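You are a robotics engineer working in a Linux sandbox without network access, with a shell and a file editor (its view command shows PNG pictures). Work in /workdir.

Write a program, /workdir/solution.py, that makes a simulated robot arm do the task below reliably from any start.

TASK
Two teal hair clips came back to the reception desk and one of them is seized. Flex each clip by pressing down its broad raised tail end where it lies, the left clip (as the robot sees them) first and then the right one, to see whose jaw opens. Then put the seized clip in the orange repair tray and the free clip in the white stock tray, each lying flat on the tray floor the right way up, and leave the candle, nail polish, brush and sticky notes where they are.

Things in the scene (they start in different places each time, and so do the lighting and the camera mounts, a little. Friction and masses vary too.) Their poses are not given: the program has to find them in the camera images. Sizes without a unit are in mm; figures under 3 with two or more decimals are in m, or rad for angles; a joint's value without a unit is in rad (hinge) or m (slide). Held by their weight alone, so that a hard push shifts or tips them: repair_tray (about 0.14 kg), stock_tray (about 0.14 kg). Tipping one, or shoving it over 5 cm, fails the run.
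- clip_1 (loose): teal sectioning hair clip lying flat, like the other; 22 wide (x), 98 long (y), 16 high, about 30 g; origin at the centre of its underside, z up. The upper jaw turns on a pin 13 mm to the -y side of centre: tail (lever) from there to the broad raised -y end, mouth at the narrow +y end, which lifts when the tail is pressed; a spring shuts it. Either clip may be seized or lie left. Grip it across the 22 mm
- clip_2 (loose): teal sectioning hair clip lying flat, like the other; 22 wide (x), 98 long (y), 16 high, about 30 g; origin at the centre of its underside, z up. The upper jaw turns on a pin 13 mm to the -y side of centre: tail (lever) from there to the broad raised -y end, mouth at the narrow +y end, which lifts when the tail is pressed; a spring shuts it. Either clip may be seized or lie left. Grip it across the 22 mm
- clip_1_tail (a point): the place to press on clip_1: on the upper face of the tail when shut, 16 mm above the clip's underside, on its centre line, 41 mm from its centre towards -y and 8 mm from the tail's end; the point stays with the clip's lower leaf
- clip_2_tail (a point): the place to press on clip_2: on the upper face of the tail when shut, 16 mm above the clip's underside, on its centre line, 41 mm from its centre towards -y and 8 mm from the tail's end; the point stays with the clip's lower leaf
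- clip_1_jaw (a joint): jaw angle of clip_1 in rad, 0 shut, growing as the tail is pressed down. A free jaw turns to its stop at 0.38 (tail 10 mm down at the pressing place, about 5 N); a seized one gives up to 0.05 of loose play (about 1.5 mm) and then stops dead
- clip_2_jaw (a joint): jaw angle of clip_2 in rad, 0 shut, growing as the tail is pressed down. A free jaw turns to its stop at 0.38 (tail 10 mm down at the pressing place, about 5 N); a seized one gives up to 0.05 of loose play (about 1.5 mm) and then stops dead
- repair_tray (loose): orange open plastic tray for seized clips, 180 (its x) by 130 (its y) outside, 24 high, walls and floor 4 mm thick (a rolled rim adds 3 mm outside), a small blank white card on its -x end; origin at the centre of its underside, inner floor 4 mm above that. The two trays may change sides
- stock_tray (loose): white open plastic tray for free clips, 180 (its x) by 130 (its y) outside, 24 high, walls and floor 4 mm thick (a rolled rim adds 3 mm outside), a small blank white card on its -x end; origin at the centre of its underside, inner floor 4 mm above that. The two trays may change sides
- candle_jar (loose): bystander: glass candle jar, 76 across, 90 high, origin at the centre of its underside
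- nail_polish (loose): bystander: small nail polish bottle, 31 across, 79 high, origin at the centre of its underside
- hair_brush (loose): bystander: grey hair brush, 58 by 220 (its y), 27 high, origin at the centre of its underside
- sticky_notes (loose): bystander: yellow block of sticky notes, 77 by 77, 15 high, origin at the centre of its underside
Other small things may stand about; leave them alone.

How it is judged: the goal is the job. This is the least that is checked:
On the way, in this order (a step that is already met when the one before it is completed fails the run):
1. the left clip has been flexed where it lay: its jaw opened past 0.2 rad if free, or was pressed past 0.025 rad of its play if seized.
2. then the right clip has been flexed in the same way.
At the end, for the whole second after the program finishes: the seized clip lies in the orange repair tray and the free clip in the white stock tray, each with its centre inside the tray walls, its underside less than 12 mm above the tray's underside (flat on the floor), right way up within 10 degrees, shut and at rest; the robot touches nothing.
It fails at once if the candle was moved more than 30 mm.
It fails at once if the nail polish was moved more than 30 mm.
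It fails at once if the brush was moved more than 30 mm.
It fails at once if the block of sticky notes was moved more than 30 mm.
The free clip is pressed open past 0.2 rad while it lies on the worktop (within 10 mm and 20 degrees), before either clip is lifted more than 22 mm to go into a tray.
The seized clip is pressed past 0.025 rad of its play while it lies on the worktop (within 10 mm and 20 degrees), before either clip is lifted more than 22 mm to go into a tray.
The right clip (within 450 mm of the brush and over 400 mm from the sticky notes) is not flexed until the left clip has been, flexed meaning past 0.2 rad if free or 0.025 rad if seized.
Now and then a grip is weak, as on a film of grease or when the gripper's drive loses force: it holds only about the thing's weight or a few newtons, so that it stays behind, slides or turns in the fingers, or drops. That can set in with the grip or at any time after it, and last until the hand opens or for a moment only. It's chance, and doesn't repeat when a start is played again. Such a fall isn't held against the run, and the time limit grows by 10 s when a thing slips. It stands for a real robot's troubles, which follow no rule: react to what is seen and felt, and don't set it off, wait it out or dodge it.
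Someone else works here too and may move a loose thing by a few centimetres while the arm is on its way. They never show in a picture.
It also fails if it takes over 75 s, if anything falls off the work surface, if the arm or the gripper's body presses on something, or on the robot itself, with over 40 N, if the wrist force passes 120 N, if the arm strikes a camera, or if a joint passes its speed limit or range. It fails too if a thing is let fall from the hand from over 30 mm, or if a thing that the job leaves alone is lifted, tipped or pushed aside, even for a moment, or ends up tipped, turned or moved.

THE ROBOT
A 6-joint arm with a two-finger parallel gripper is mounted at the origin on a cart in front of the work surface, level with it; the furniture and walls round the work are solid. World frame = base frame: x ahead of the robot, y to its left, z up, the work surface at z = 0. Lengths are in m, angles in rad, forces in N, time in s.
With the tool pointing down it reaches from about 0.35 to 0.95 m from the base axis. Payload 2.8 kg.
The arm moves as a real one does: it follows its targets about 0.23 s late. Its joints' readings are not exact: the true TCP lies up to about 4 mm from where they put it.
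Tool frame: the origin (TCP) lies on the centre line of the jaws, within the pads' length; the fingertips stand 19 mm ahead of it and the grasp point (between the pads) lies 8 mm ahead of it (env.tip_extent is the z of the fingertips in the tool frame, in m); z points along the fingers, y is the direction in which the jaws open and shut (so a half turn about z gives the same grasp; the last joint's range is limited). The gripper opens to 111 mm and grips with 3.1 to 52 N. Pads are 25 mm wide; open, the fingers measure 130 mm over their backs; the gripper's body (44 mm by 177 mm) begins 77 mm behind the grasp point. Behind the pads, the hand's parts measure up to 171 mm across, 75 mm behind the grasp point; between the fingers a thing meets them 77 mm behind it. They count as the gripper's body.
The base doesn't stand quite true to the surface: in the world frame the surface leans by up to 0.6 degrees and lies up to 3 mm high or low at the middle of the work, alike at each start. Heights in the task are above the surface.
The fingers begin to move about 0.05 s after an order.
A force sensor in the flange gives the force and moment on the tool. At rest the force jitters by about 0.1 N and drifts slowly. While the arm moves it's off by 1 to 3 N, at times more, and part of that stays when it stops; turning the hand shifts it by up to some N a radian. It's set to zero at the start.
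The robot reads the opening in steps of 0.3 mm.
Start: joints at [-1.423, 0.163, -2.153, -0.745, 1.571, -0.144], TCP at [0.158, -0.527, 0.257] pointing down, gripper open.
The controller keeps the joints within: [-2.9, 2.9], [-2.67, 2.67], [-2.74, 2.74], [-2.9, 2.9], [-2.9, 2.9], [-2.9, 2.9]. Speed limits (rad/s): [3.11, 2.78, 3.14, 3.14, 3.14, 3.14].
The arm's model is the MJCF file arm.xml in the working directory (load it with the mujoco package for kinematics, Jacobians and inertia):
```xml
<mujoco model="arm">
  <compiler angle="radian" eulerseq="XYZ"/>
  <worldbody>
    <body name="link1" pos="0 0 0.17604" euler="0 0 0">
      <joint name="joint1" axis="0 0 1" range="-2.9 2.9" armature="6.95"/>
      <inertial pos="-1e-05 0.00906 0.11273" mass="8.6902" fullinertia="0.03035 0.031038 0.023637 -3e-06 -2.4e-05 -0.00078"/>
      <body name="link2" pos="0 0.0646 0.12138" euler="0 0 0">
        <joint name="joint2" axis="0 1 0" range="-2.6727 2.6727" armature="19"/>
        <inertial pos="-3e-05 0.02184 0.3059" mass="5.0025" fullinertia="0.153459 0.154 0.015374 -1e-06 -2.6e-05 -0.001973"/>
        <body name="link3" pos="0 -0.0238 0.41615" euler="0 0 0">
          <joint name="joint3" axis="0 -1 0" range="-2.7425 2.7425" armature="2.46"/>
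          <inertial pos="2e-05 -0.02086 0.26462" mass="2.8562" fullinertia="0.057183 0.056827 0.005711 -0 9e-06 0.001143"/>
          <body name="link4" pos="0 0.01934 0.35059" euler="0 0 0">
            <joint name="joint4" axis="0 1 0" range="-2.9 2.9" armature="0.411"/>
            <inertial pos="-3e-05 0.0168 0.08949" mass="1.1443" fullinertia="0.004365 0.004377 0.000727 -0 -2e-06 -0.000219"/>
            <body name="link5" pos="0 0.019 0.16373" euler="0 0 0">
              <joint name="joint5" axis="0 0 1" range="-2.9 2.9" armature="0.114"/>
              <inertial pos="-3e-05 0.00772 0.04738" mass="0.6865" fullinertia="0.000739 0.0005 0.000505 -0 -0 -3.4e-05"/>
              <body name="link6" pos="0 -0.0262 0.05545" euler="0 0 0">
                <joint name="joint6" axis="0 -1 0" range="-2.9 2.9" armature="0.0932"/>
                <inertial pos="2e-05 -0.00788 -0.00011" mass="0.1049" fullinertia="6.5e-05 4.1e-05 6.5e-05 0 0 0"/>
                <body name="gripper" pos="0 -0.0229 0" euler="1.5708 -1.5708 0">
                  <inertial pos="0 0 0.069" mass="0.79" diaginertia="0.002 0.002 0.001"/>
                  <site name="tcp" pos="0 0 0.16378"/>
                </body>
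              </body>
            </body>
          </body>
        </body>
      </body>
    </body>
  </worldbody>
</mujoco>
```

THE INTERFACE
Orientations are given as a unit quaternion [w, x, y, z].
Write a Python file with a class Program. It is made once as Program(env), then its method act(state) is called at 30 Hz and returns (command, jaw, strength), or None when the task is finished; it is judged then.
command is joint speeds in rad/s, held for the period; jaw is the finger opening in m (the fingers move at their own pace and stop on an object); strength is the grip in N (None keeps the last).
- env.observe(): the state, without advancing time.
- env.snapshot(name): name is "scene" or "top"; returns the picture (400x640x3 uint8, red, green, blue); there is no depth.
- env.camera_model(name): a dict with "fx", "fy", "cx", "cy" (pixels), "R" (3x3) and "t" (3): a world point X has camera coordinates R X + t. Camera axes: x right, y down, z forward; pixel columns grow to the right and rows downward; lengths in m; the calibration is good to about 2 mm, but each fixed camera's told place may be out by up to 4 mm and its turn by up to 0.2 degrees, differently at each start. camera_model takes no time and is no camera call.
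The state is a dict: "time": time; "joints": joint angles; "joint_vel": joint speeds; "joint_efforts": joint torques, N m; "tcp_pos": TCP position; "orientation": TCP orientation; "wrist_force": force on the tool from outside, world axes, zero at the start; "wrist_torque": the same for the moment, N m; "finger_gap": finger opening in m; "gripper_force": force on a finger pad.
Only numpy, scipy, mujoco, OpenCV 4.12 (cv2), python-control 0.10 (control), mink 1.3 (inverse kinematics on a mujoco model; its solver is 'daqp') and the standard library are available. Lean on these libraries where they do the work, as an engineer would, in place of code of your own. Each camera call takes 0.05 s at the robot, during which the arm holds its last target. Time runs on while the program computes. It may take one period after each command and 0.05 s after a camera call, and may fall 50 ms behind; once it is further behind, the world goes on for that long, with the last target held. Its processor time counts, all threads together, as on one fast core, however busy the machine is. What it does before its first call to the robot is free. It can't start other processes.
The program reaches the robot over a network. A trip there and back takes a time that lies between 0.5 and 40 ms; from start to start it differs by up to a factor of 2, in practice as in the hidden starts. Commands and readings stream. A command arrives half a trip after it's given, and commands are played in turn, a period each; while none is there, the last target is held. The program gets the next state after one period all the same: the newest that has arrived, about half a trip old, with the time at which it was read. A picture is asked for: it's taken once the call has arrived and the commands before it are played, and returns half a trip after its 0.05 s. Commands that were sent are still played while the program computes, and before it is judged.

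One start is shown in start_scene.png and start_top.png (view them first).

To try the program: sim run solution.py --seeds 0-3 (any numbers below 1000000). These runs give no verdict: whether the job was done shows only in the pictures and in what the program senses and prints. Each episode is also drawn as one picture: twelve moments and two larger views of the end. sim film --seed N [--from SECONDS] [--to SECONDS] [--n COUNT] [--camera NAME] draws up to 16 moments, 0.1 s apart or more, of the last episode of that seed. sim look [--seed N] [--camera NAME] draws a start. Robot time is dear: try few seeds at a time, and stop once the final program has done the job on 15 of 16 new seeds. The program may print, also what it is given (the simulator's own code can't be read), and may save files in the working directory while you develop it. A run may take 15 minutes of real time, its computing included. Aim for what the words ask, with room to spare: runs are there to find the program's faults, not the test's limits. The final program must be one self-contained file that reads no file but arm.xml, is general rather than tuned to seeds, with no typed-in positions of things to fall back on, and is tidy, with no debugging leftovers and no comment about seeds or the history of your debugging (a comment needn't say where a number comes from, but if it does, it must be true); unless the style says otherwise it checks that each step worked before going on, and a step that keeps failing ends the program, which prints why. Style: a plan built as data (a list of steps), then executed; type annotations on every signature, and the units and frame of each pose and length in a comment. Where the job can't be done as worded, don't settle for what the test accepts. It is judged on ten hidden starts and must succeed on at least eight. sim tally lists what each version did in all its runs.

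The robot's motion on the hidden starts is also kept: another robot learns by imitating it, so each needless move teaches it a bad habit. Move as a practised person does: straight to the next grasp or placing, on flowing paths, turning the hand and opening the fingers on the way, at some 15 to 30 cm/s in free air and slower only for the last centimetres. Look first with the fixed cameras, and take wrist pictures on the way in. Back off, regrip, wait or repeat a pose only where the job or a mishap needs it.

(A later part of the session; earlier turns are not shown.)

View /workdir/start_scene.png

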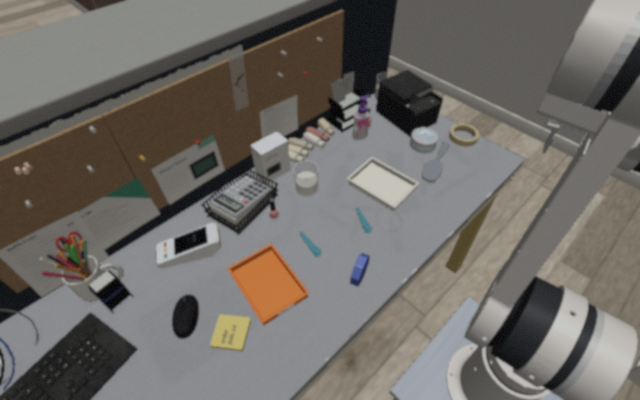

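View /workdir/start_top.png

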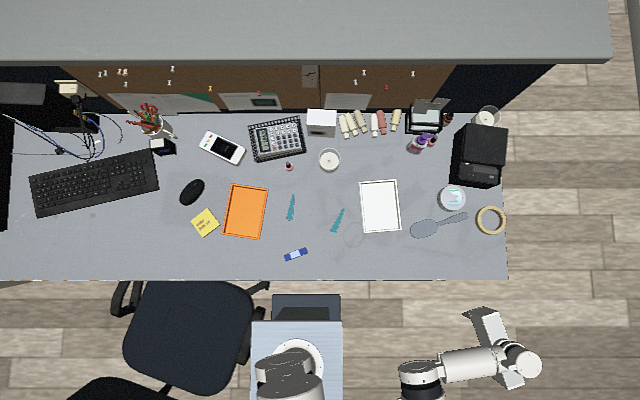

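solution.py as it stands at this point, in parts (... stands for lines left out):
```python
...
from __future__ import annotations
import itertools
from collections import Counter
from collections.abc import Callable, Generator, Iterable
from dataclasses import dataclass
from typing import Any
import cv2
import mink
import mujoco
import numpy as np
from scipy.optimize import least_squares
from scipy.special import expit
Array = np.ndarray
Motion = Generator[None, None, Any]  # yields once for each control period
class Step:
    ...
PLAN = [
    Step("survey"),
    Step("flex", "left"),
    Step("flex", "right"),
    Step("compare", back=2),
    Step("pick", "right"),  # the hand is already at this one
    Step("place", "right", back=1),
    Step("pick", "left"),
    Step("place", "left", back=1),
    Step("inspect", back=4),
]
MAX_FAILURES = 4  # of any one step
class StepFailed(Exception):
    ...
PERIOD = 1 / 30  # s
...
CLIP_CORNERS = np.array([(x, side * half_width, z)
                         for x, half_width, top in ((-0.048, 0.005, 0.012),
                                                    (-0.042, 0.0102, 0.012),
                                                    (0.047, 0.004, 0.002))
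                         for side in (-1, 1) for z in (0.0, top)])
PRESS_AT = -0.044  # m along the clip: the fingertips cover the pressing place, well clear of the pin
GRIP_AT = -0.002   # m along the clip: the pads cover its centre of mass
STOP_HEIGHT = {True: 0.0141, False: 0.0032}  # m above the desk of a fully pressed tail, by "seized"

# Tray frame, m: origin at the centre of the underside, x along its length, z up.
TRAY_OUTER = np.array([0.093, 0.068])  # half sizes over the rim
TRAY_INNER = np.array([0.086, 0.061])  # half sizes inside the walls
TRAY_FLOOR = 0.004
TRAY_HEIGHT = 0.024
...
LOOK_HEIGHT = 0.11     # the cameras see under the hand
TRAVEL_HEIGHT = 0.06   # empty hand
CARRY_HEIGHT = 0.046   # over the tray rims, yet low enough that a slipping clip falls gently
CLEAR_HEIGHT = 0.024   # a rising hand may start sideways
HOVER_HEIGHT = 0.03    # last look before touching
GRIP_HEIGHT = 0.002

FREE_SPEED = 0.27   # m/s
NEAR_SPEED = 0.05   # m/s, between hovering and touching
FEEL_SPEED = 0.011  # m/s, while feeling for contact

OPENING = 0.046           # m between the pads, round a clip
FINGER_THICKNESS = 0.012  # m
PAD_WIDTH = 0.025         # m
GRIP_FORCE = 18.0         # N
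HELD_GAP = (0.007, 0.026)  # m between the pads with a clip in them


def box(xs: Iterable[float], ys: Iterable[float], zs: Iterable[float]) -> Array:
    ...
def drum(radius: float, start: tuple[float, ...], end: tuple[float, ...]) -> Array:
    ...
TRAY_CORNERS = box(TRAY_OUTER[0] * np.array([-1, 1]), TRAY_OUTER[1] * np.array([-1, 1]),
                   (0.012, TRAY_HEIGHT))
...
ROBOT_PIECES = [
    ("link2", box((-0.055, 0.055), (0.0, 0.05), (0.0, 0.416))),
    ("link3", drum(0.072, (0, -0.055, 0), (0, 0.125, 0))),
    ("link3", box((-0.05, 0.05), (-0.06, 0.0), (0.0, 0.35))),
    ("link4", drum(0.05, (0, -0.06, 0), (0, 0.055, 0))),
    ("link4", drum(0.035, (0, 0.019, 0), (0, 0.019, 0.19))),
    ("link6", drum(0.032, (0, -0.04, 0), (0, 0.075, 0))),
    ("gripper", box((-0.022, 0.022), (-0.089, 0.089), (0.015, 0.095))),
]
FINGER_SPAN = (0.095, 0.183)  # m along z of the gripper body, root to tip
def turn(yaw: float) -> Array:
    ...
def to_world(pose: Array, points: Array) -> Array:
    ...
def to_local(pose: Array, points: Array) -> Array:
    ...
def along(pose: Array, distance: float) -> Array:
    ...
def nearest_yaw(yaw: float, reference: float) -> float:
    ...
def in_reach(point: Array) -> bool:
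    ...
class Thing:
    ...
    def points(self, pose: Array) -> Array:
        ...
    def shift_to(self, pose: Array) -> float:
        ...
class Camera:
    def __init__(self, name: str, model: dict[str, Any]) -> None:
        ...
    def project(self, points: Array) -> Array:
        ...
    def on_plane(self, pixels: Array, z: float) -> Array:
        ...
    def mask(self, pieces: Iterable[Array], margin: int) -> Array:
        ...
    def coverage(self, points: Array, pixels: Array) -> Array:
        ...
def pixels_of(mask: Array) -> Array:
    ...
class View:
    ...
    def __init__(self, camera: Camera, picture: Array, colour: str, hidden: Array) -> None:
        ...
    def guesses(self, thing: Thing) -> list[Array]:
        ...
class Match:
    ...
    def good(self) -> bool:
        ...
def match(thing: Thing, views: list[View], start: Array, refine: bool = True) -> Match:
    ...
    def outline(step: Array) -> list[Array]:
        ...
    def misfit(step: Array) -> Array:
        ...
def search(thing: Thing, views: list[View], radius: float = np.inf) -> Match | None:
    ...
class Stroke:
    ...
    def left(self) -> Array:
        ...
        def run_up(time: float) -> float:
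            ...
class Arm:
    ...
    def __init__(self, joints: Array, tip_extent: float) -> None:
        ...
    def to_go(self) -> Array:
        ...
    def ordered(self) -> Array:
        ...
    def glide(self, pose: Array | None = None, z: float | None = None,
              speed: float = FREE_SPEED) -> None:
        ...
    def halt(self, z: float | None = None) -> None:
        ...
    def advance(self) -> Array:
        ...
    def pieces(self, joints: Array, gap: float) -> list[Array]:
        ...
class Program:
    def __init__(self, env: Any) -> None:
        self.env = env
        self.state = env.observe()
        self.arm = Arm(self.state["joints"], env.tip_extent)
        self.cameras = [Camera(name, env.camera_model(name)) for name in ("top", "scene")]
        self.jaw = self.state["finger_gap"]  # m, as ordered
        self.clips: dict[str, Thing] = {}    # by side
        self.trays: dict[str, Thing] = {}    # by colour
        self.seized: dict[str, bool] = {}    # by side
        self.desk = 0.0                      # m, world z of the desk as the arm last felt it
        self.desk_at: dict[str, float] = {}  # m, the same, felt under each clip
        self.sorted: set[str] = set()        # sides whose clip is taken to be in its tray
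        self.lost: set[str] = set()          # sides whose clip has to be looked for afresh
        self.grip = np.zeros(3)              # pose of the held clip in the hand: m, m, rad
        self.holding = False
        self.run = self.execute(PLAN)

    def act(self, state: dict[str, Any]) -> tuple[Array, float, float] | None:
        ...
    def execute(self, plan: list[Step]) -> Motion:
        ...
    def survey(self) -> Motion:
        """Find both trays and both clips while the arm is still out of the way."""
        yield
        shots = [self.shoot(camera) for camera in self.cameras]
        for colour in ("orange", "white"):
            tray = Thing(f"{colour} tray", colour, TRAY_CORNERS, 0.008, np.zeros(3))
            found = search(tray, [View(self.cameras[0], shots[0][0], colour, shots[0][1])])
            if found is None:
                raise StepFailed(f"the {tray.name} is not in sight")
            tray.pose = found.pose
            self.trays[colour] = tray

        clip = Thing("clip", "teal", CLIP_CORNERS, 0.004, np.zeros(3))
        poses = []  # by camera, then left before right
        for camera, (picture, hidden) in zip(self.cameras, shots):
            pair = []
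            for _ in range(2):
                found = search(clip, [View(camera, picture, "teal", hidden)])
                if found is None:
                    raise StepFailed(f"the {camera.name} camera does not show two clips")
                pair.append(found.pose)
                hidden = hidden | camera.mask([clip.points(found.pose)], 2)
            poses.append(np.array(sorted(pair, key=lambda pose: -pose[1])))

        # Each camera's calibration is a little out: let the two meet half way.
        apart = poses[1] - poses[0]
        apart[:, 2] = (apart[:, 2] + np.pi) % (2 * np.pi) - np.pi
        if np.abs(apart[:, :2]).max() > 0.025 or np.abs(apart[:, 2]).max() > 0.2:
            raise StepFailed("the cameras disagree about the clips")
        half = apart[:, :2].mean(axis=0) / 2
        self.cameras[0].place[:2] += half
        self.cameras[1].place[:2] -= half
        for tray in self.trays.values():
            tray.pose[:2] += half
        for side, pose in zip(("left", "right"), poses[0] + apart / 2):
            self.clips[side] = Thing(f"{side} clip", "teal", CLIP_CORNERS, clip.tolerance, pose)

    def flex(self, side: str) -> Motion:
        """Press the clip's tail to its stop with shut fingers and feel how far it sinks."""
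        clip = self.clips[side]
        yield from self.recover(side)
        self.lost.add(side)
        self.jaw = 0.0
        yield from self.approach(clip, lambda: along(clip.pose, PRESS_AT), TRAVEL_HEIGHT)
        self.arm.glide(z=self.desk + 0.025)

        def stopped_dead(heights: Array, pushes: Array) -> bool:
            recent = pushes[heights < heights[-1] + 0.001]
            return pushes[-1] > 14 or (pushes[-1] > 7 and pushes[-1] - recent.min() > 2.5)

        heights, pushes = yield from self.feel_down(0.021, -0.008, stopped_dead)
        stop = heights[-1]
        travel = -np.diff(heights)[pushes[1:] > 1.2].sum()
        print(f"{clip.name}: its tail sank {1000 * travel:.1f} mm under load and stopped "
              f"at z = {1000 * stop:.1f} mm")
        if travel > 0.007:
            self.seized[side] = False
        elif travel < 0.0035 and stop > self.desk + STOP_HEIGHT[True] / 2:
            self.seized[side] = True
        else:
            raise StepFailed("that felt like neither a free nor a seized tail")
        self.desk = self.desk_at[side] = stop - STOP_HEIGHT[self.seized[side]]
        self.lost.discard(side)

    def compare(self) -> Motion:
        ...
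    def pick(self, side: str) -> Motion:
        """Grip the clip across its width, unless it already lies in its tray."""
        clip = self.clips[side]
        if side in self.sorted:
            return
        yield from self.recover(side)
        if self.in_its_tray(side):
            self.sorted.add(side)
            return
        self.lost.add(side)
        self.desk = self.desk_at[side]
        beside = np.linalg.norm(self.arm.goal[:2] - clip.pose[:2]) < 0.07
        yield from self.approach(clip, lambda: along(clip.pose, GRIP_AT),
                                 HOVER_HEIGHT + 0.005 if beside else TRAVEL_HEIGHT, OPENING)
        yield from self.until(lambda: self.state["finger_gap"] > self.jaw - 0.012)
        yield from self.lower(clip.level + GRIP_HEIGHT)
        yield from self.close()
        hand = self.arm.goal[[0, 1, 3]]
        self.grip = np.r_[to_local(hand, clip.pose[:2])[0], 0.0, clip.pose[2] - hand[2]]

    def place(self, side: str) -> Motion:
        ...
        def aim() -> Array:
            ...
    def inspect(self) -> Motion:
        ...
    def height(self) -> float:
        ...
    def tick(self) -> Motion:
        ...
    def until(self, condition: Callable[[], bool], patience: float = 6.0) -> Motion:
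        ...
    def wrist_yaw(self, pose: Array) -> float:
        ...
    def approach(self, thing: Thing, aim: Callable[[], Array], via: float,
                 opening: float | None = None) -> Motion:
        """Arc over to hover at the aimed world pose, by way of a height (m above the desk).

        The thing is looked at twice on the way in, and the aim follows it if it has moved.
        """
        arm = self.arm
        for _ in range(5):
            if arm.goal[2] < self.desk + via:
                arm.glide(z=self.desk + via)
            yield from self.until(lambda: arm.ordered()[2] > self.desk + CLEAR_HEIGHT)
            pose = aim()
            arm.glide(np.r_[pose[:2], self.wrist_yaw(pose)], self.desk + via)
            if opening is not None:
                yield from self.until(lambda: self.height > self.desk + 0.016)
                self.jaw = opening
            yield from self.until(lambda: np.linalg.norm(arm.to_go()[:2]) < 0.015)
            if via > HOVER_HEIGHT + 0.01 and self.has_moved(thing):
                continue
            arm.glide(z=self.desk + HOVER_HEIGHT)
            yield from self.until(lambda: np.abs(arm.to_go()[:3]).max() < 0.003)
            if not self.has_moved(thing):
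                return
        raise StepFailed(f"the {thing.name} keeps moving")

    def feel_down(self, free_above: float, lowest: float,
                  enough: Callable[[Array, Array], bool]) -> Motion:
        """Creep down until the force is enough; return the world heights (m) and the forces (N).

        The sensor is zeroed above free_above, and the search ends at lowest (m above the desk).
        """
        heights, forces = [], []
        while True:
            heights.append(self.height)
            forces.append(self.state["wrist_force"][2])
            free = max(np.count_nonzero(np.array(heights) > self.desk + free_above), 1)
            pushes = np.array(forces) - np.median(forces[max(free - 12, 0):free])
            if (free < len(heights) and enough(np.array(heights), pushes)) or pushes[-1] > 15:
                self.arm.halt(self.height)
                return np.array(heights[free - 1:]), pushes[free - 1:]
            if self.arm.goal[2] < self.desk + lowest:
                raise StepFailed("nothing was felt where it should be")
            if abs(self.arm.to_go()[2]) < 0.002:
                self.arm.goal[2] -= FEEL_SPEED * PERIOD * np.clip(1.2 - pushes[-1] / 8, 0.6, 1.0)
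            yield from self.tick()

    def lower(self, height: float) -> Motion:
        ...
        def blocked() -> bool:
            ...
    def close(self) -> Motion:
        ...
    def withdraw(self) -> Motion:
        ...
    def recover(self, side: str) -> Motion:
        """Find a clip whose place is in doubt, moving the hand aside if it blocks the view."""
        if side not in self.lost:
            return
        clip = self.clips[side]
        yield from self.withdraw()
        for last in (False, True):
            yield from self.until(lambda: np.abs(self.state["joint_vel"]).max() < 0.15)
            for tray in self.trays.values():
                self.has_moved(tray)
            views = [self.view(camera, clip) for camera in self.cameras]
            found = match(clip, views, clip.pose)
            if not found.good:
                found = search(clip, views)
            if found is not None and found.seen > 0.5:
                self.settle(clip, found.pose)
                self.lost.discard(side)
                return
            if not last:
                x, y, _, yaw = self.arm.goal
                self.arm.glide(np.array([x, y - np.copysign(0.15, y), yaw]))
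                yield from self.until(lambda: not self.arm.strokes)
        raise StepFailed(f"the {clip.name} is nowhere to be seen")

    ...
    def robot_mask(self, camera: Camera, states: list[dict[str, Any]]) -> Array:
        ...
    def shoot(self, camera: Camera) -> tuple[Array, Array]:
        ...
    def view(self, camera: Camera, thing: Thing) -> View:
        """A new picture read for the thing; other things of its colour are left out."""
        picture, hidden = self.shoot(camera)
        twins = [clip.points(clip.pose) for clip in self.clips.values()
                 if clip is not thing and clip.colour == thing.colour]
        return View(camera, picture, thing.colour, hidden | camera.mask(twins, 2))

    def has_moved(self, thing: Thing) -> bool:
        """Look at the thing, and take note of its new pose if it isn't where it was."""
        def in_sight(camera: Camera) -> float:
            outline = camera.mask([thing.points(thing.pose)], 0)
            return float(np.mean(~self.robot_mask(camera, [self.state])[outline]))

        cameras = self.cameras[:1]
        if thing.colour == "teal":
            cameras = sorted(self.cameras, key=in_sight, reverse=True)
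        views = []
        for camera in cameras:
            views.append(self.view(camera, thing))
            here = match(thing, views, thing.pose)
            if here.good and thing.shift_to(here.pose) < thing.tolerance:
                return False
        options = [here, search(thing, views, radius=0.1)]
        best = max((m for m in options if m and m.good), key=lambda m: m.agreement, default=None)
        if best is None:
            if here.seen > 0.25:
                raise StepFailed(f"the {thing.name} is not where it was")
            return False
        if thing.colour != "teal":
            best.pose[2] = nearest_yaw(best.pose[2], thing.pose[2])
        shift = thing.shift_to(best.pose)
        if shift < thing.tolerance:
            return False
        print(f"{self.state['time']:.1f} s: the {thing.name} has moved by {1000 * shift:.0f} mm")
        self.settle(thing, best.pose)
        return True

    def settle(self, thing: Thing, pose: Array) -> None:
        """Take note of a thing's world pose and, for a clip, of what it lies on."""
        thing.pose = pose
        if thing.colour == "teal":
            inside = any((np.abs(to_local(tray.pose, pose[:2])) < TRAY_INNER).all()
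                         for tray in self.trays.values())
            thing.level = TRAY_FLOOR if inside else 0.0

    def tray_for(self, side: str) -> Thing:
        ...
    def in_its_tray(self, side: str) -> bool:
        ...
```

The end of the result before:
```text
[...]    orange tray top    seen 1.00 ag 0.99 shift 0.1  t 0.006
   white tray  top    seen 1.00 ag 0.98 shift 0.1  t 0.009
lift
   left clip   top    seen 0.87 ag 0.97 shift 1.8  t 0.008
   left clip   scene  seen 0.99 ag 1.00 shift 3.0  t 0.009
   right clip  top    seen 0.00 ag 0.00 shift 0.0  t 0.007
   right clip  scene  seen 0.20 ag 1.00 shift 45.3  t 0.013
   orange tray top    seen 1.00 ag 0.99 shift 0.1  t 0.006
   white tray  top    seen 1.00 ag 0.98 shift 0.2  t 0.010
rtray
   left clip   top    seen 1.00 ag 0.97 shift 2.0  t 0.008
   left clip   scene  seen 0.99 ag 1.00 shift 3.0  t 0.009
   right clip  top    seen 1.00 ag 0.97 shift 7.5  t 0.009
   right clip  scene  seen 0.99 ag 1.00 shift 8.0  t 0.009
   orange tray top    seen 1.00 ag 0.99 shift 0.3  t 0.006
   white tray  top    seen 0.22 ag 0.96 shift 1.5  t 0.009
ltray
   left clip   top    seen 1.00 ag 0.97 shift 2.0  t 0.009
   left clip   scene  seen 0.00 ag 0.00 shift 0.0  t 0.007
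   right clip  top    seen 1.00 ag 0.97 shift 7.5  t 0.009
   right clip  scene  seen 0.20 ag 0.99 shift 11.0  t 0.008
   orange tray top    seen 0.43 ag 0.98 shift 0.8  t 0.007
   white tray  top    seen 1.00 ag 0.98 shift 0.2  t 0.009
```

```bash
cd /workdir; python - <<'E'
s=open('solution.py').read()
a=s.index('        arm = self.arm\n        for _ in range(5):');b=s.index('    def feel_down')
s=s[:a]+'''        arm = self.arm

        def steer(z: float | None = None) -> None:
            pose = aim()
            arm.glide(np.r_[pose[:2], self.wrist_yaw(pose)], z)

        for _ in range(5):
            if arm.goal[2] < self.desk + via:
                arm.glide(z=self.desk + via)
            yield from self.until(lambda: arm.ordered()[2] > self.desk + CLEAR_HEIGHT)
            steer(self.desk + via)
            if opening is not None:
                yield from self.until(lambda: self.height > self.desk + 0.016)
                self.jaw = opening
            yield from self.until(lambda: np.linalg.norm(arm.to_go()[:2]) < 0.015)
            if via > HOVER_HEIGHT + 0.01 and self.track(thing) > SMALL_SHIFT:
                continue
            steer(self.desk + HOVER_HEIGHT)
            yield from self.until(lambda: np.abs(arm.to_go()[:3]).max() < 0.004)
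            if self.track(thing) <= SMALL_SHIFT:
                steer()
                return
        raise StepFailed(f"the {thing.name} keeps moving")

'''+s[b:]
a=s.index('    def has_moved');b=s.index('    def settle')
s=s[:a]+'''    def track(self, thing: Thing) -> float:
        """Look at the thing, take note of its pose if it has moved, and return by how far (m)."""
        def in_sight(camera: Camera) -> float:
            outline = camera.mask([thing.points(thing.pose)], 0)
            return float(np.mean(~self.robot_mask(camera, [self.state])[outline]))

        cameras = self.cameras[:1]
        if thing.colour == "teal":
            cameras = sorted(self.cameras, key=in_sight, reverse=True)
        views = []
        for camera in cameras:
            views.append(self.view(camera, thing))
            best = match(thing, views, thing.pose)
            if best.seen > 0.1 and best.agreement > 0.9 and thing.shift_to(best.pose) < SMALL_SHIFT:
                break
        else:
            hidden = best.seen < 0.25
            options = [m for m in (best, search(thing, views, radius=0.1)) if m and m.good]
            if not options and not hidden:
                raise StepFailed(f"the {thing.name} is not where it was")
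            best = max(options, key=lambda m: m.agreement, default=best)
        if thing.colour != "teal":
            best.pose[2] = nearest_yaw(best.pose[2], thing.pose[2])
        shift = thing.shift_to(best.pose)
        if not best.good or shift < thing.tolerance:
            return 0.0
        if shift > SMALL_SHIFT:
            print(f"{self.state['time']:.1f} s: the {thing.name} has moved by {1000 * shift:.0f} mm")
        self.settle(thing, best.pose)
        return shift

'''+s[b:]
s=s.replace('self.has_moved(tray)','self.track(tray)')
s=s.replace('TRAY_CORNERS, 0.008,','TRAY_CORNERS, 0.005,').replace('CLIP_CORNERS, 0.004,','CLIP_CORNERS, 0.003,')
s=s.replace('OPENING = 0.046 ','SMALL_SHIFT = 0.008  # m that a thing may have moved for the hand to follow without backing off\n\nOPENING = 0.046 ')
open('solution.py','w').write(s)
E
cat > devtail.py <<'E'


import pickle, time as _time
_Base = Program
class _Env:
    def __init__(s, env): s.e=env; s.tip_extent=env.tip_extent; s.pics=[]
    def observe(s): return s.e.observe()
    def camera_model(s,n): return s.e.camera_model(n)
    def snapshot(s,n):
        p=s.e.snapshot(n); s.pics.append((n,p,s.e.observe())); return p
class Program(_Base):
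    def __init__(s, env):
        super().__init__(_Env(env)); s.log=[]; s.id=_time.time_ns()%10**9; print('log',s.id)
    def settle(s,thing,pose):
        if thing.colour=='teal': print(f"   [{s.state['time']:.1f} settle {thing.name} d={np.round(to_local(thing.pose,pose[:2])*1e3,1)} dyaw={np.degrees((pose[2]-thing.pose[2]+np.pi)%(2*np.pi)-np.pi):.1f}]")
        super().settle(thing,pose)
    def close(s):
        yield from super().close(); print(f"   [{s.state['time']:.1f} gap {s.state['finger_gap']*1e3:.1f} F {s.state['gripper_force']:.1f} h {(s.height-s.desk)*1e3:.1f}]")
    def act(s, st):
        r=super().act(st)
        s.log.append(dict(st,p=s.arm.ordered(),jaw=s.jaw,desk=s.desk))
        if r is None:
            pickle.dump(dict(log=s.log,pics=s.env.pics,cams={n:s.env.camera_model(n) for n in('top','scene')},places=[c.place for c in s.cameras]),open(f'exp/r{s.id}.pkl','wb'))
        return r
E
cat > plot.py <<'E'
import pickle,sys,cv2,numpy as np
import matplotlib; matplotlib.use('Agg'); import matplotlib.pyplot as plt
d=pickle.load(open(f'exp/r{sys.argv[1]}.pkl','rb'));L=d['log']
g=lambda k:np.array([l[k] for l in L])
t=g('time');fig,a=plt.subplots(5,1,figsize=(18,13),sharex=True)
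a[0].plot(t,g('tcp_pos')[:,2]-.019,t,g('p')[:,2],t,g('desk'));a[0].set_ylim(-.01,.12)
a[1].plot(t,g('wrist_force'));a[2].plot(t[1:],np.linalg.norm(np.diff(g('tcp_pos'),axis=0),axis=1)/np.diff(t));a[3].plot(t,g('finger_gap')*1e3,t,g('gripper_force'));a[3].set_ylim(0,50);a[4].plot(t,g('tcp_pos')[:,:2]-[.5,0])
for x in a:
    x.grid()
    for n,_,s in d['pics']:x.axvline(s['time'],c='k' if n=='top' else 'm',lw=.4)
plt.tight_layout();plt.savefig('P.png')
t0=float(sys.argv[2]) if len(sys.argv)>2 else 0
ims=[]
for n,p,s in d['pics']:
    if s['time']<t0:continue
    i=cv2.resize(p[130:290,200:440] if n=='top' else p[150:310,210:450],None,fx=2,fy=2,interpolation=cv2.INTER_CUBIC);cv2.putText(i,f"{s['time']:.1f}",(5,20),0,.7,(255,0,0),2);ims.append(i)
ims=ims[:20]
while len(ims)%4:ims.append(ims[0]*0)
cv2.imwrite('I.png',np.vstack([np.hstack(ims[i:i+4]) for i in range(0,len(ims),4)])[...,::-1])
E
cat solution.py devtail.py > dev.py; sim run dev.py --seeds 0-3
```

```text
seed 0: ran (23.6 s, 0.22 s of it while the program computed)
  peaks (forces smoothed over 0.04 s; joint_speed as a share of its limit): {'wrist_N': 19.88, 'joint_speed': 0.24}
  printed:
    log 407992320
    left clip: its tail sank 0.5 mm under load and stopped at z = 11.4 mm
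    right clip: its tail sank 9.5 mm under load and stopped at z = 4.5 mm
    The left clip is seized.
       [11.3 gap 16.7 F 17.9 h 3.0]
    right clip: set down in the white tray at z = 9.1 mm
       [17.8 gap 17.0 F 18.2 h 3.1]
    left clip: set down in the orange tray at z = 3.8 mm
       [22.0 settle left clip d=[1.  2.5] dyaw=-1.2]
       [22.2 settle right clip d=[3.2 1.9] dyaw=-1.2]
    Done: both clips lie in their trays.
seed 1: ran (23.98 s, 0.17 s of it while the program computed)
  peaks (forces smoothed over 0.04 s; joint_speed as a share of its limit): {'wrist_N': 18.18, 'joint_speed': 0.25}
  printed:
    log 407428530
    left clip: its tail sank 10.1 mm under load and stopped at z = 3.2 mm
    right clip: its tail sank 0.8 mm under load and stopped at z = 12.2 mm
    The right clip is seized.
       [11.2 gap 17.2 F 18.0 h 3.1]
    right clip: set down in the orange tray at z = 3.8 mm
       [17.8 gap 17.5 F 17.4 h 3.0]
    left clip: set down in the white tray at z = 8.5 mm
       [22.5 settle left clip d=[7.1 5.4] dyaw=-4.6]
       [22.7 settle right clip d=[1.1 4.9] dyaw=-1.2]
    Done: both clips lie in their trays.
seed 2: ran (24.03 s, 0.25 s of it while the program computed)
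  peaks (forces smoothed over 0.04 s; joint_speed as a share of its limit): {'wrist_N': 18.44, 'joint_speed': 0.22}; upsets: ['clip_1 was moved 19 mm at 2.7 s']
  printed:
    log 407051569
    3.1 s: the left clip has moved by 19 mm
       [3.1 settle left clip d=[16.9 -7.9] dyaw=-0.0]
    left clip: its tail sank 8.3 mm under load and stopped at z = 4.0 mm
    right clip: its tail sank 1.5 mm under load and stopped at z = 12.3 mm
    The right clip is seized.
       [11.6 gap 16.7 F 18.0 h 3.1]
    right clip: set down in the orange tray at z = 6.0 mm
       [18.1 gap 17.0 F 17.4 h 3.1]
    left clip: set down in the white tray at z = 7.0 mm
       [22.5 settle left clip d=[3.9 4.7] dyaw=-3.6]
       [22.7 settle right clip d=[1.4 6.1] dyaw=-0.6]
    Done: both clips lie in their trays.
seed 3: ran (24.57 s, 0.23 s of it while the program computed)
  peaks (forces smoothed over 0.04 s; joint_speed as a share of its limit): {'wrist_N': 18.7, 'joint_speed': 0.36}; upsets: ['clip_1 was moved 25 mm at 2.4 s']
  printed:
    log 404546748
    3.2 s: the left clip has moved by 25 mm
       [3.2 settle left clip d=[-15.3  19.8] dyaw=-0.3]
    left clip: its tail sank 7.1 mm under load and stopped at z = 4.0 mm
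    right clip: its tail sank 1.6 mm under load and stopped at z = 12.2 mm
    The right clip is seized.
       [12.1 gap 16.4 F 17.4 h 3.1]
    right clip: set down in the orange tray at z = 6.0 mm
       [18.8 gap 16.4 F 17.9 h 3.1]
    left clip: set down in the white tray at z = 7.3 mm
       [23.0 settle left clip d=[1.3 1.1] dyaw=0.4]
       [23.3 settle right clip d=[ 2.4 -0.6] dyaw=0.1]
    Done: both clips lie in their trays.
seed 0 drawn, picture: /workdir/pics/film_17_0.png
seed 1 drawn, picture: /workdir/pics/film_17_1.png
seed 2 drawn, picture: /workdir/pics/film_17_2.png
seed 3 drawn, picture: /workdir/pics/film_17_3.png
4 run
```

```bash
cd /workdir; python plot.py 404546748; cat > fz.py <<'E'
import pickle,sys,numpy as np
import matplotlib; matplotlib.use('Agg'); import matplotlib.pyplot as plt
ids=sys.argv[1:];fig,a=plt.subplots(len(ids),2,figsize=(16,3*len(ids)),squeeze=False)
for i,r in zip(ids,a):
    L=pickle.load(open(f'exp/r{i}.pkl','rb'))['log'];g=lambda k:np.array([l[k] for l in L])
    z=g('tcp_pos')[:,2]-.019;dz=np.gradient(z);f=g('wrist_force')[:,2];t=g('time')
    k=np.nonzero((z<.03)&(dz<0)&(g('jaw')==0)&(g('finger_gap')<.003))[0]
    for seg,x in zip(np.split(k,np.nonzero(np.diff(t[k])>.8)[0]+1),r):
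        x.plot(z[seg]*1e3,f[seg],'.-');x.set_ylim(-3,12);x.set_xlim(30,-2);x.grid()
plt.tight_layout();plt.savefig('F.png')
E
python fz.py 407992320 407428530 407051569 404546748
```

View /workdir/P.png

View /workdir/F.png

View /workdir/pics/film_17_3.png

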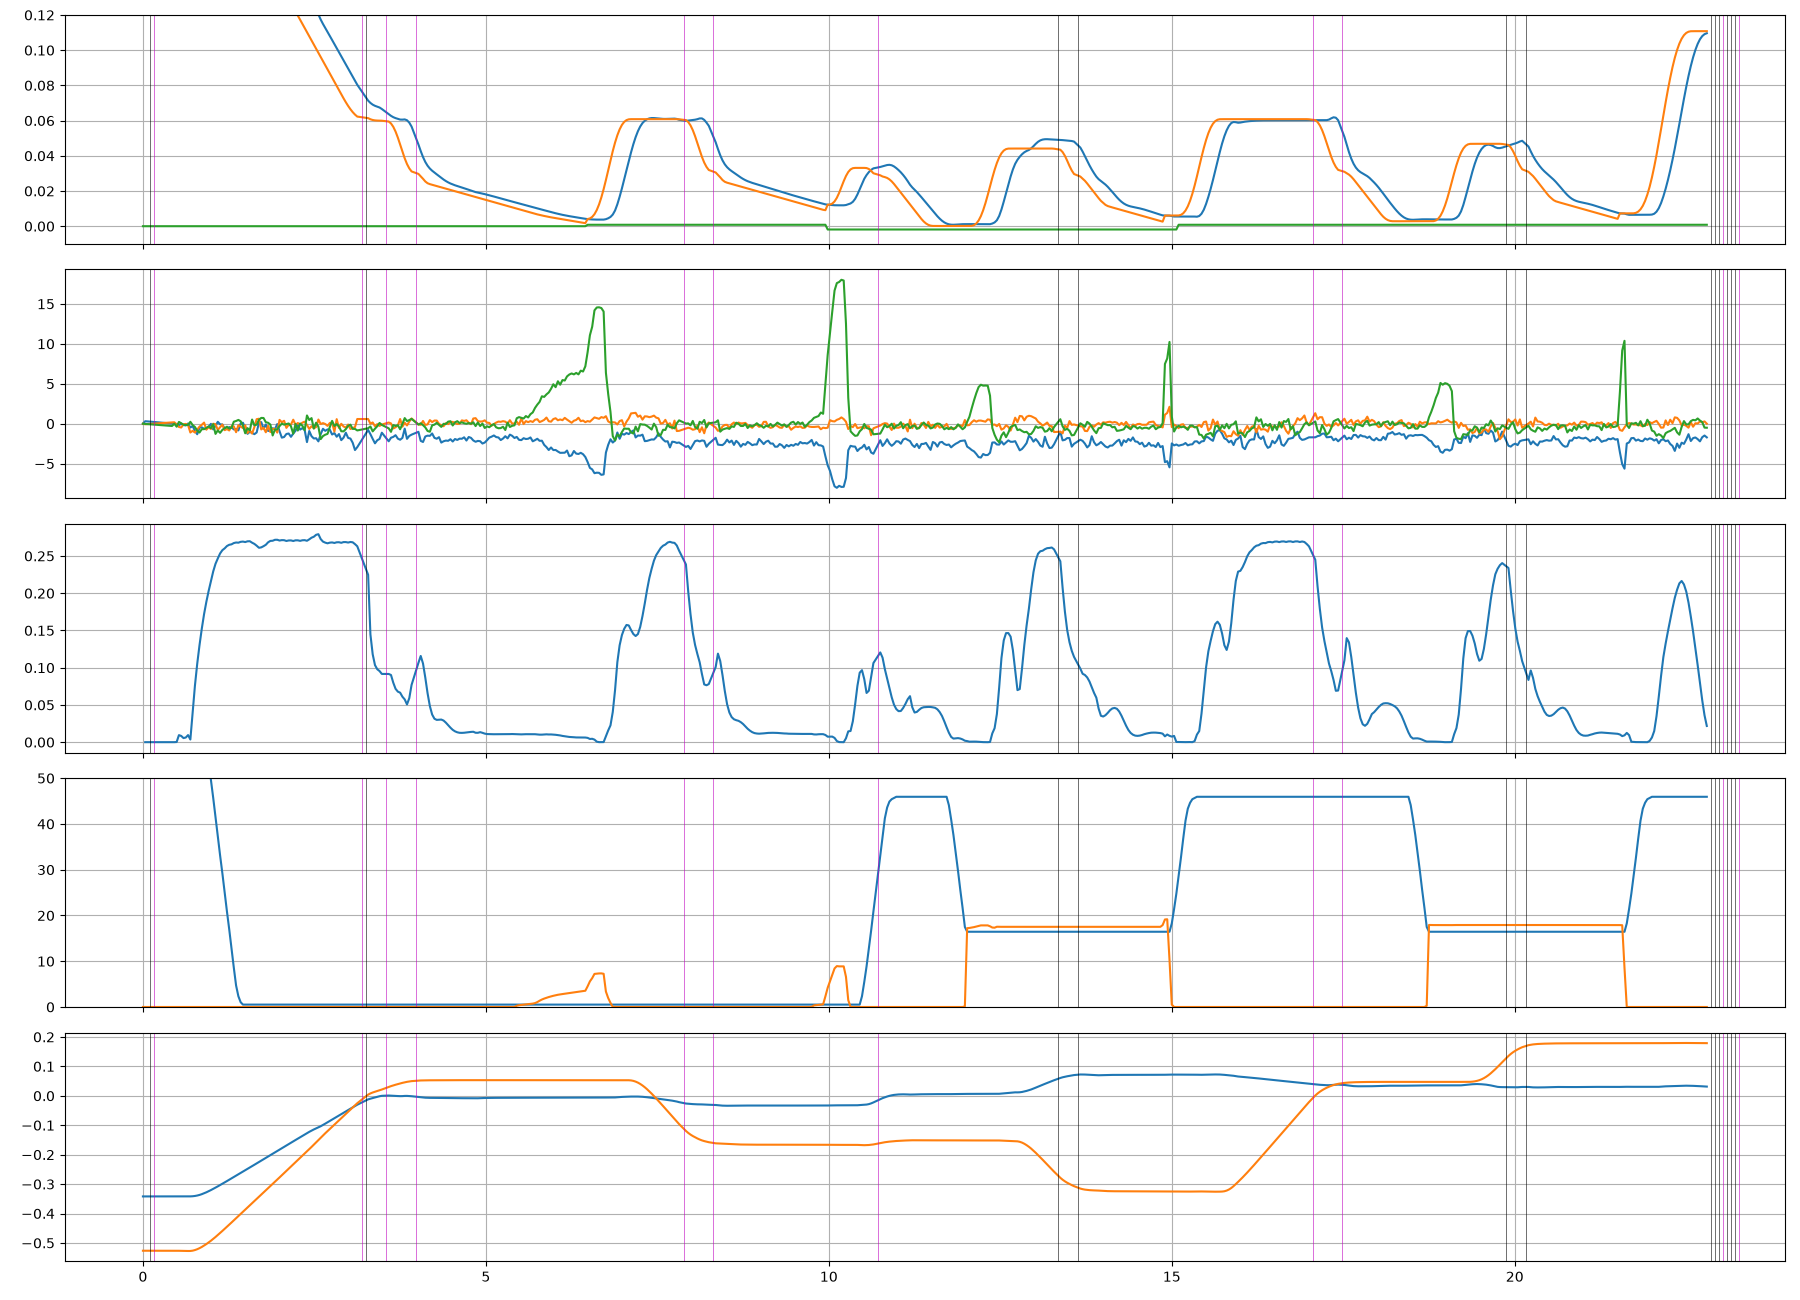

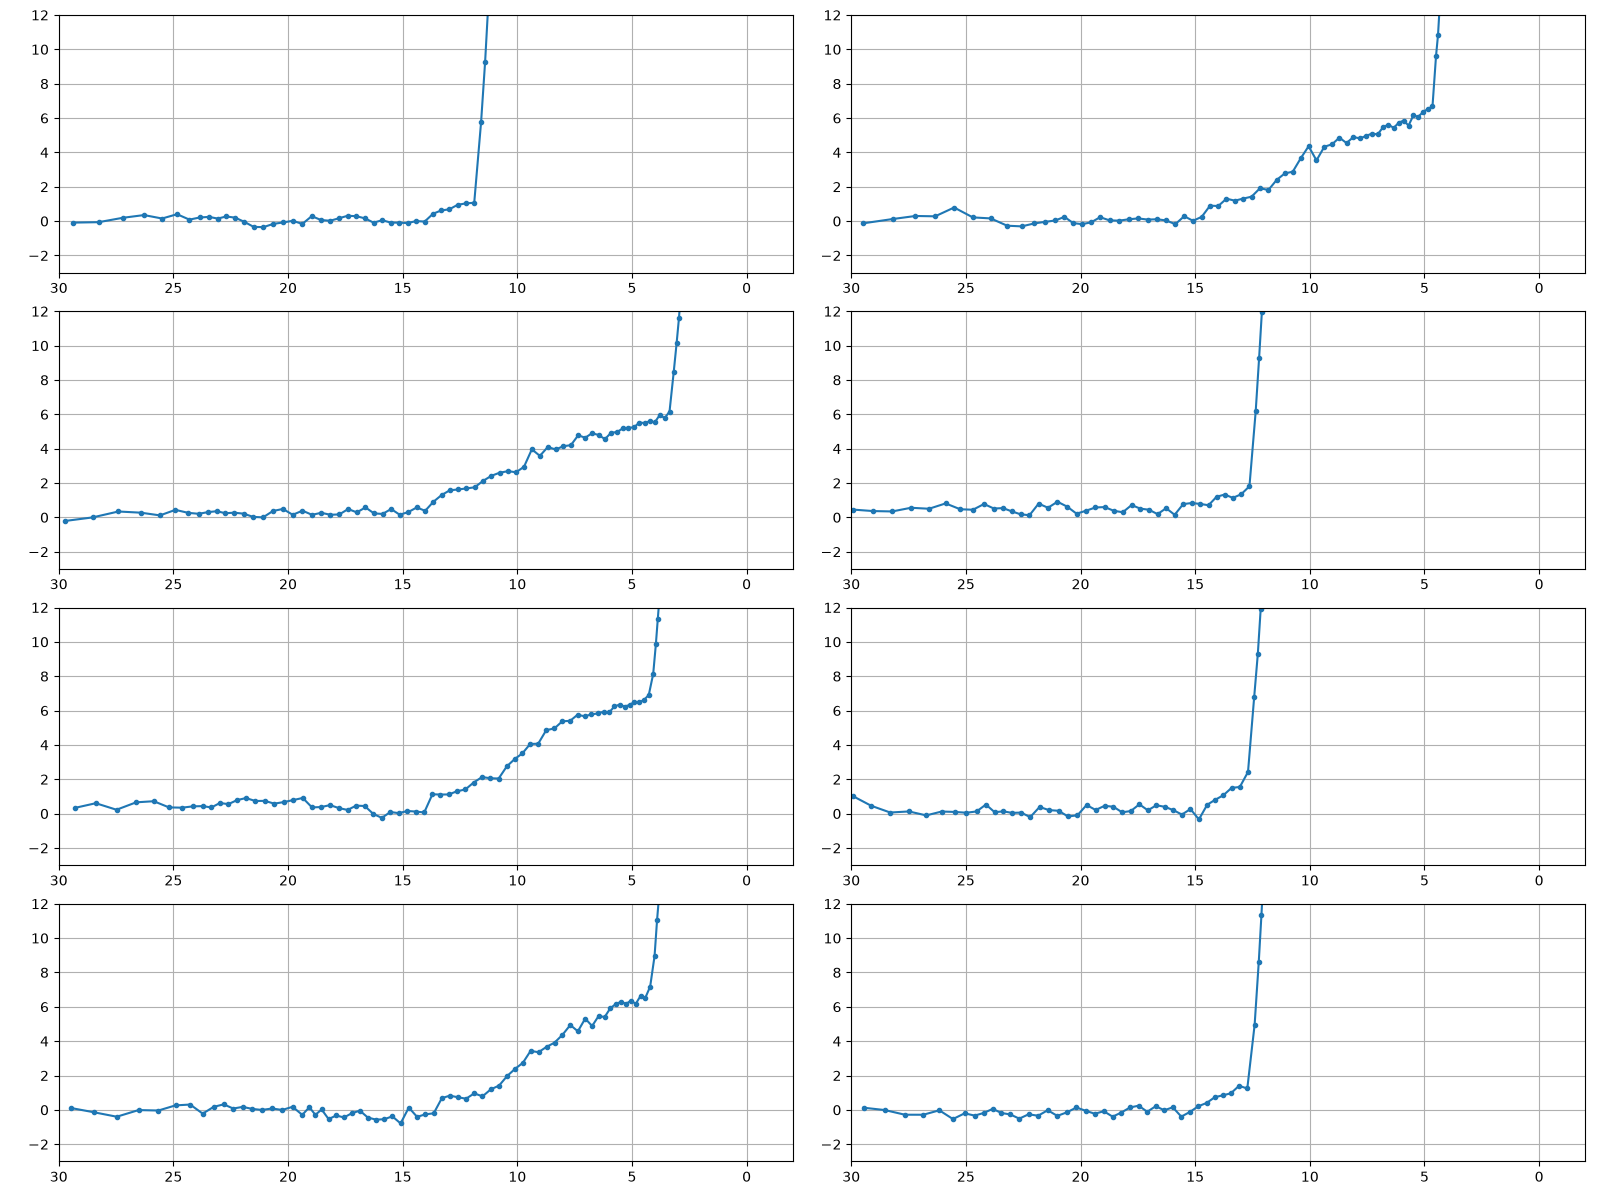

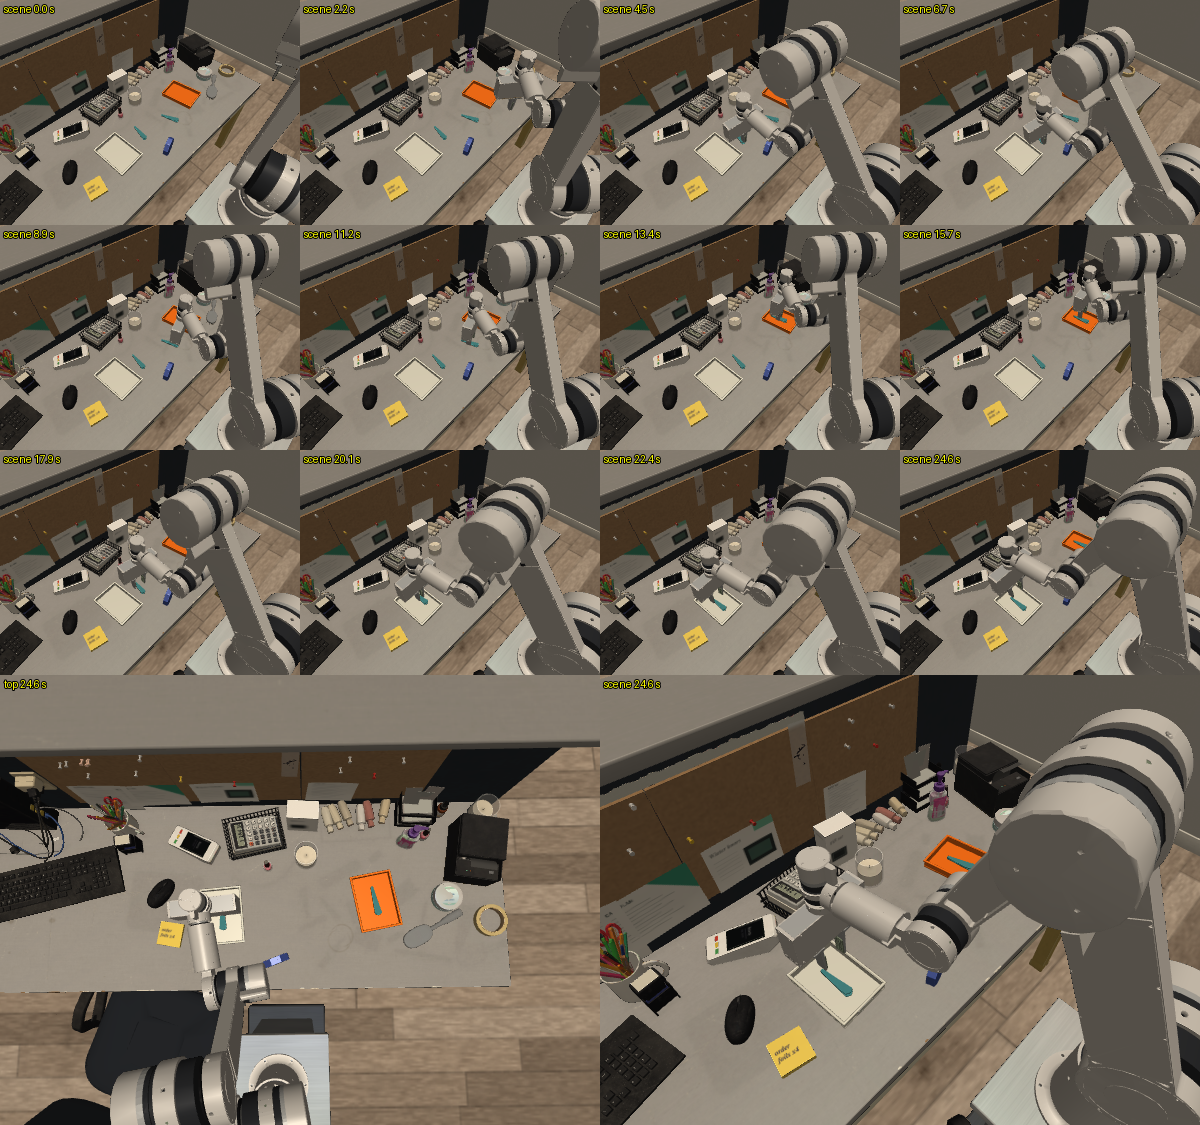

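```bash
cd /workdir; python - <<'E'
s=open('solution.py').read()
def rep(a,b):
    global s
    assert s.count(a)==1,a
    s=s.replace(a,b)
rep('''STOP_HEIGHT = {True: 0.0141, False: 0.0032}  # m above the desk of a fully pressed tail, by "seized"''','''SEIZED_STOP = 0.014  # m above the desk at which a seized tail stops dead''')
rep('''pushes[1:] > 1.2''','pushes[1:] > 2.2')
rep('travel > 0.007','travel > 0.004')
rep('''travel < 0.0035 and stop > self.desk + STOP_HEIGHT[True] / 2:
            self.seized[side] = True
''','''travel < 0.0025 and stop > self.desk + SEIZED_STOP / 2:
            self.seized[side] = True
            self.desk = stop - SEIZED_STOP
''')
rep('''        self.desk = self.desk_at[side] = stop - STOP_HEIGHT[self.seized[side]]
''','')
rep('''        self.desk_at: dict[str, float] = {}  # m, the same, felt under each clip
''','')
rep('''        self.desk = self.desk_at[side]
''','')
open('solution.py','w').write(s)
E
cat solution.py devtail.py > dev.py; sim run dev.py --seeds 4-11 | grep -v drawn
```

```text
seed 4: ran (23.87 s, 0.25 s of it while the program computed)
  peaks (forces smoothed over 0.04 s; joint_speed as a share of its limit): {'wrist_N': 17.47, 'joint_speed': 0.24}
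  printed:
    log 974306355
    left clip: its tail sank 7.0 mm under load and stopped at z = 3.4 mm
    right clip: its tail sank 0.4 mm under load and stopped at z = 12.3 mm
    The right clip is seized.
       [11.1 gap 17.2 F 17.8 h 3.1]
    right clip: set down in the orange tray at z = 4.0 mm
       [17.7 gap 17.5 F 17.8 h 3.0]
    left clip: set down in the white tray at z = 6.8 mm
       [22.4 settle left clip d=[5.7 1. ] dyaw=-3.4]
       [22.6 settle right clip d=[  0.2 -11. ] dyaw=-2.5]
    Done: both clips lie in their trays.
seed 5: ran (23.52 s, 0.23 s of it while the program computed)
  peaks (forces smoothed over 0.04 s; joint_speed as a share of its limit): {'wrist_N': 17.48, 'joint_speed': 0.37}
  printed:
    log 967117040
    left clip: its tail sank 0.6 mm under load and stopped at z = 11.7 mm
    right clip: its tail sank 6.0 mm under load and stopped at z = 5.1 mm
    The left clip is seized.
       [11.0 gap 16.7 F 16.5 h 3.1]
    right clip: set down in the white tray at z = 7.2 mm
       [17.6 gap 17.0 F 17.9 h 3.1]
    left clip: set down in the orange tray at z = 3.9 mm
       [22.0 settle left clip d=[  1.  -11.4] dyaw=-2.0]
       [22.2 settle right clip d=[0.6 2.4] dyaw=0.5]
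    Done: both clips lie in their trays.
seed 6: ran (23.79 s, 0.28 s of it while the program computed)
  peaks (forces smoothed over 0.04 s; joint_speed as a share of its limit): {'wrist_N': 20.75, 'joint_speed': 0.21}
  printed:
    log 977833447
    left clip: its tail sank 0.7 mm under load and stopped at z = 11.5 mm
    right clip: its tail sank 5.8 mm under load and stopped at z = 5.1 mm
    The left clip is seized.
       [11.0 gap 17.0 F 17.2 h 3.2]
    right clip: set down in the white tray at z = 3.5 mm
       [17.5 gap 16.4 F 18.1 h 3.0]
    left clip: set down in the orange tray at z = 6.1 mm
       [22.3 settle left clip d=[4.8 2.2] dyaw=-1.1]
       [22.5 settle right clip d=[2.4 4.1] dyaw=0.7]
    Done: both clips lie in their trays.
seed 7: ran (24.27 s, 0.26 s of it while the program computed)
  peaks (forces smoothed over 0.04 s; joint_speed as a share of its limit): {'wrist_N': 18.15, 'joint_speed': 0.21}
  printed:
    log 966459619
    left clip: its tail sank 0.7 mm under load and stopped at z = 11.6 mm
    right clip: its tail sank 6.1 mm under load and stopped at z = 4.9 mm
    The left clip is seized.
       [11.2 gap 17.2 F 16.8 h 3.3]
    right clip: set down in the white tray at z = 3.2 mm
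       [17.9 gap 17.2 F 17.8 h 3.1]
    left clip: set down in the orange tray at z = 6.3 mm
       [22.7 settle left clip d=[  4.4 -12.4] dyaw=-4.2]
       [22.9 settle right clip d=[-0.   2.7] dyaw=0.4]
    Done: both clips lie in their trays.
seed 8: ran (24.54 s, 0.22 s of it while the program computed)
  peaks (forces smoothed over 0.04 s; joint_speed as a share of its limit): {'wrist_N': 16.63, 'joint_speed': 0.37}; upsets: ['clip_1 was moved 16 mm at 2.7 s']
  printed:
    log 343415794
    3.1 s: the left clip has moved by 16 mm
       [3.1 settle left clip d=[12.2 10.2] dyaw=-0.4]
    left clip: its tail sank 6.1 mm under load and stopped at z = 4.0 mm
    right clip: its tail sank 0.5 mm under load and stopped at z = 12.2 mm
    The right clip is seized.
       [11.7 gap 16.4 F 17.8 h 3.1]
    right clip: set down in the orange tray at z = 3.8 mm
       [18.2 gap 16.7 F 17.9 h 3.0]
    left clip: set down in the white tray at z = 6.8 mm
       [23.0 settle left clip d=[ 5.2 -3. ] dyaw=-0.1]
       [23.2 settle right clip d=[-0.1 -0.1] dyaw=1.1]
    Done: both clips lie in their trays.
seed 9: ran (23.74 s, 0.25 s of it while the program computed)
  peaks (forces smoothed over 0.04 s; joint_speed as a share of its limit): {'wrist_N': 16.28, 'joint_speed': 0.42}; upsets: ['clip_1 was moved 22 mm at 2.7 s']
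  printed:
    log 295199565
    3.1 s: the left clip has moved by 22 mm
       [3.1 settle left clip d=[-19.9  -9.9] dyaw=-0.2]
    left clip: its tail sank 6.3 mm under load and stopped at z = 4.0 mm
    right clip: its tail sank 0.5 mm under load and stopped at z = 12.5 mm
    The right clip is seized.
       [11.4 gap 17.0 F 17.7 h 3.0]
    right clip: set down in the orange tray at z = 6.2 mm
       [15.9 settle left clip d=[ 4.3 -0.4] dyaw=0.1]
       [17.7 gap 16.2 F 17.8 h 3.0]
    left clip: set down in the white tray at z = 4.7 mm
       [22.2 settle left clip d=[0.3 4.1] dyaw=-2.2]
       [22.4 settle right clip d=[  5.5 -11.2] dyaw=-3.8]
    Done: both clips lie in their trays.
seed 10: ran (23.72 s, 0.17 s of it while the program computed)
  peaks (forces smoothed over 0.04 s; joint_speed as a share of its limit): {'wrist_N': 15.64, 'joint_speed': 0.48}
  printed:
    log 743564056
    left clip: its tail sank 6.7 mm under load and stopped at z = 3.8 mm
    right clip: its tail sank 0.5 mm under load and stopped at z = 12.6 mm
    The right clip is seized.
       [11.4 gap 16.4 F 17.9 h 3.0]
    right clip: set down in the orange tray at z = 6.3 mm
       [17.7 gap 17.2 F 17.6 h 3.1]
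    left clip: set down in the white tray at z = 4.8 mm
       [22.2 settle left clip d=[3.1 4.2] dyaw=-2.8]
       [22.4 settle right clip d=[  1.8 -10.2] dyaw=-1.8]
    Done: both clips lie in their trays.
seed 11: ran (23.88 s, 0.17 s of it while the program computed)
  peaks (forces smoothed over 0.04 s; joint_speed as a share of its limit): {'wrist_N': 15.73, 'joint_speed': 0.23}
  printed:
    log 458483723
    left clip: its tail sank 7.4 mm under load and stopped at z = 2.3 mm
       [7.4 settle right clip d=[-0.6 -2.2] dyaw=-2.8]
       [7.8 settle right clip d=[-0.2  3.2] dyaw=3.1]
    right clip: its tail sank 0.6 mm under load and stopped at z = 12.4 mm
    The right clip is seized.
       [11.5 gap 17.7 F 17.8 h 3.1]
    right clip: set down in the orange tray at z = 6.3 mm
       [18.0 gap 17.5 F 17.9 h 3.1]
    left clip: set down in the white tray at z = 4.7 mm
       [22.3 settle left clip d=[1.  1.5] dyaw=-0.5]
       [22.6 settle right clip d=[3.7 0.9] dyaw=-2.3]
    Done: both clips lie in their trays.
8 run
```

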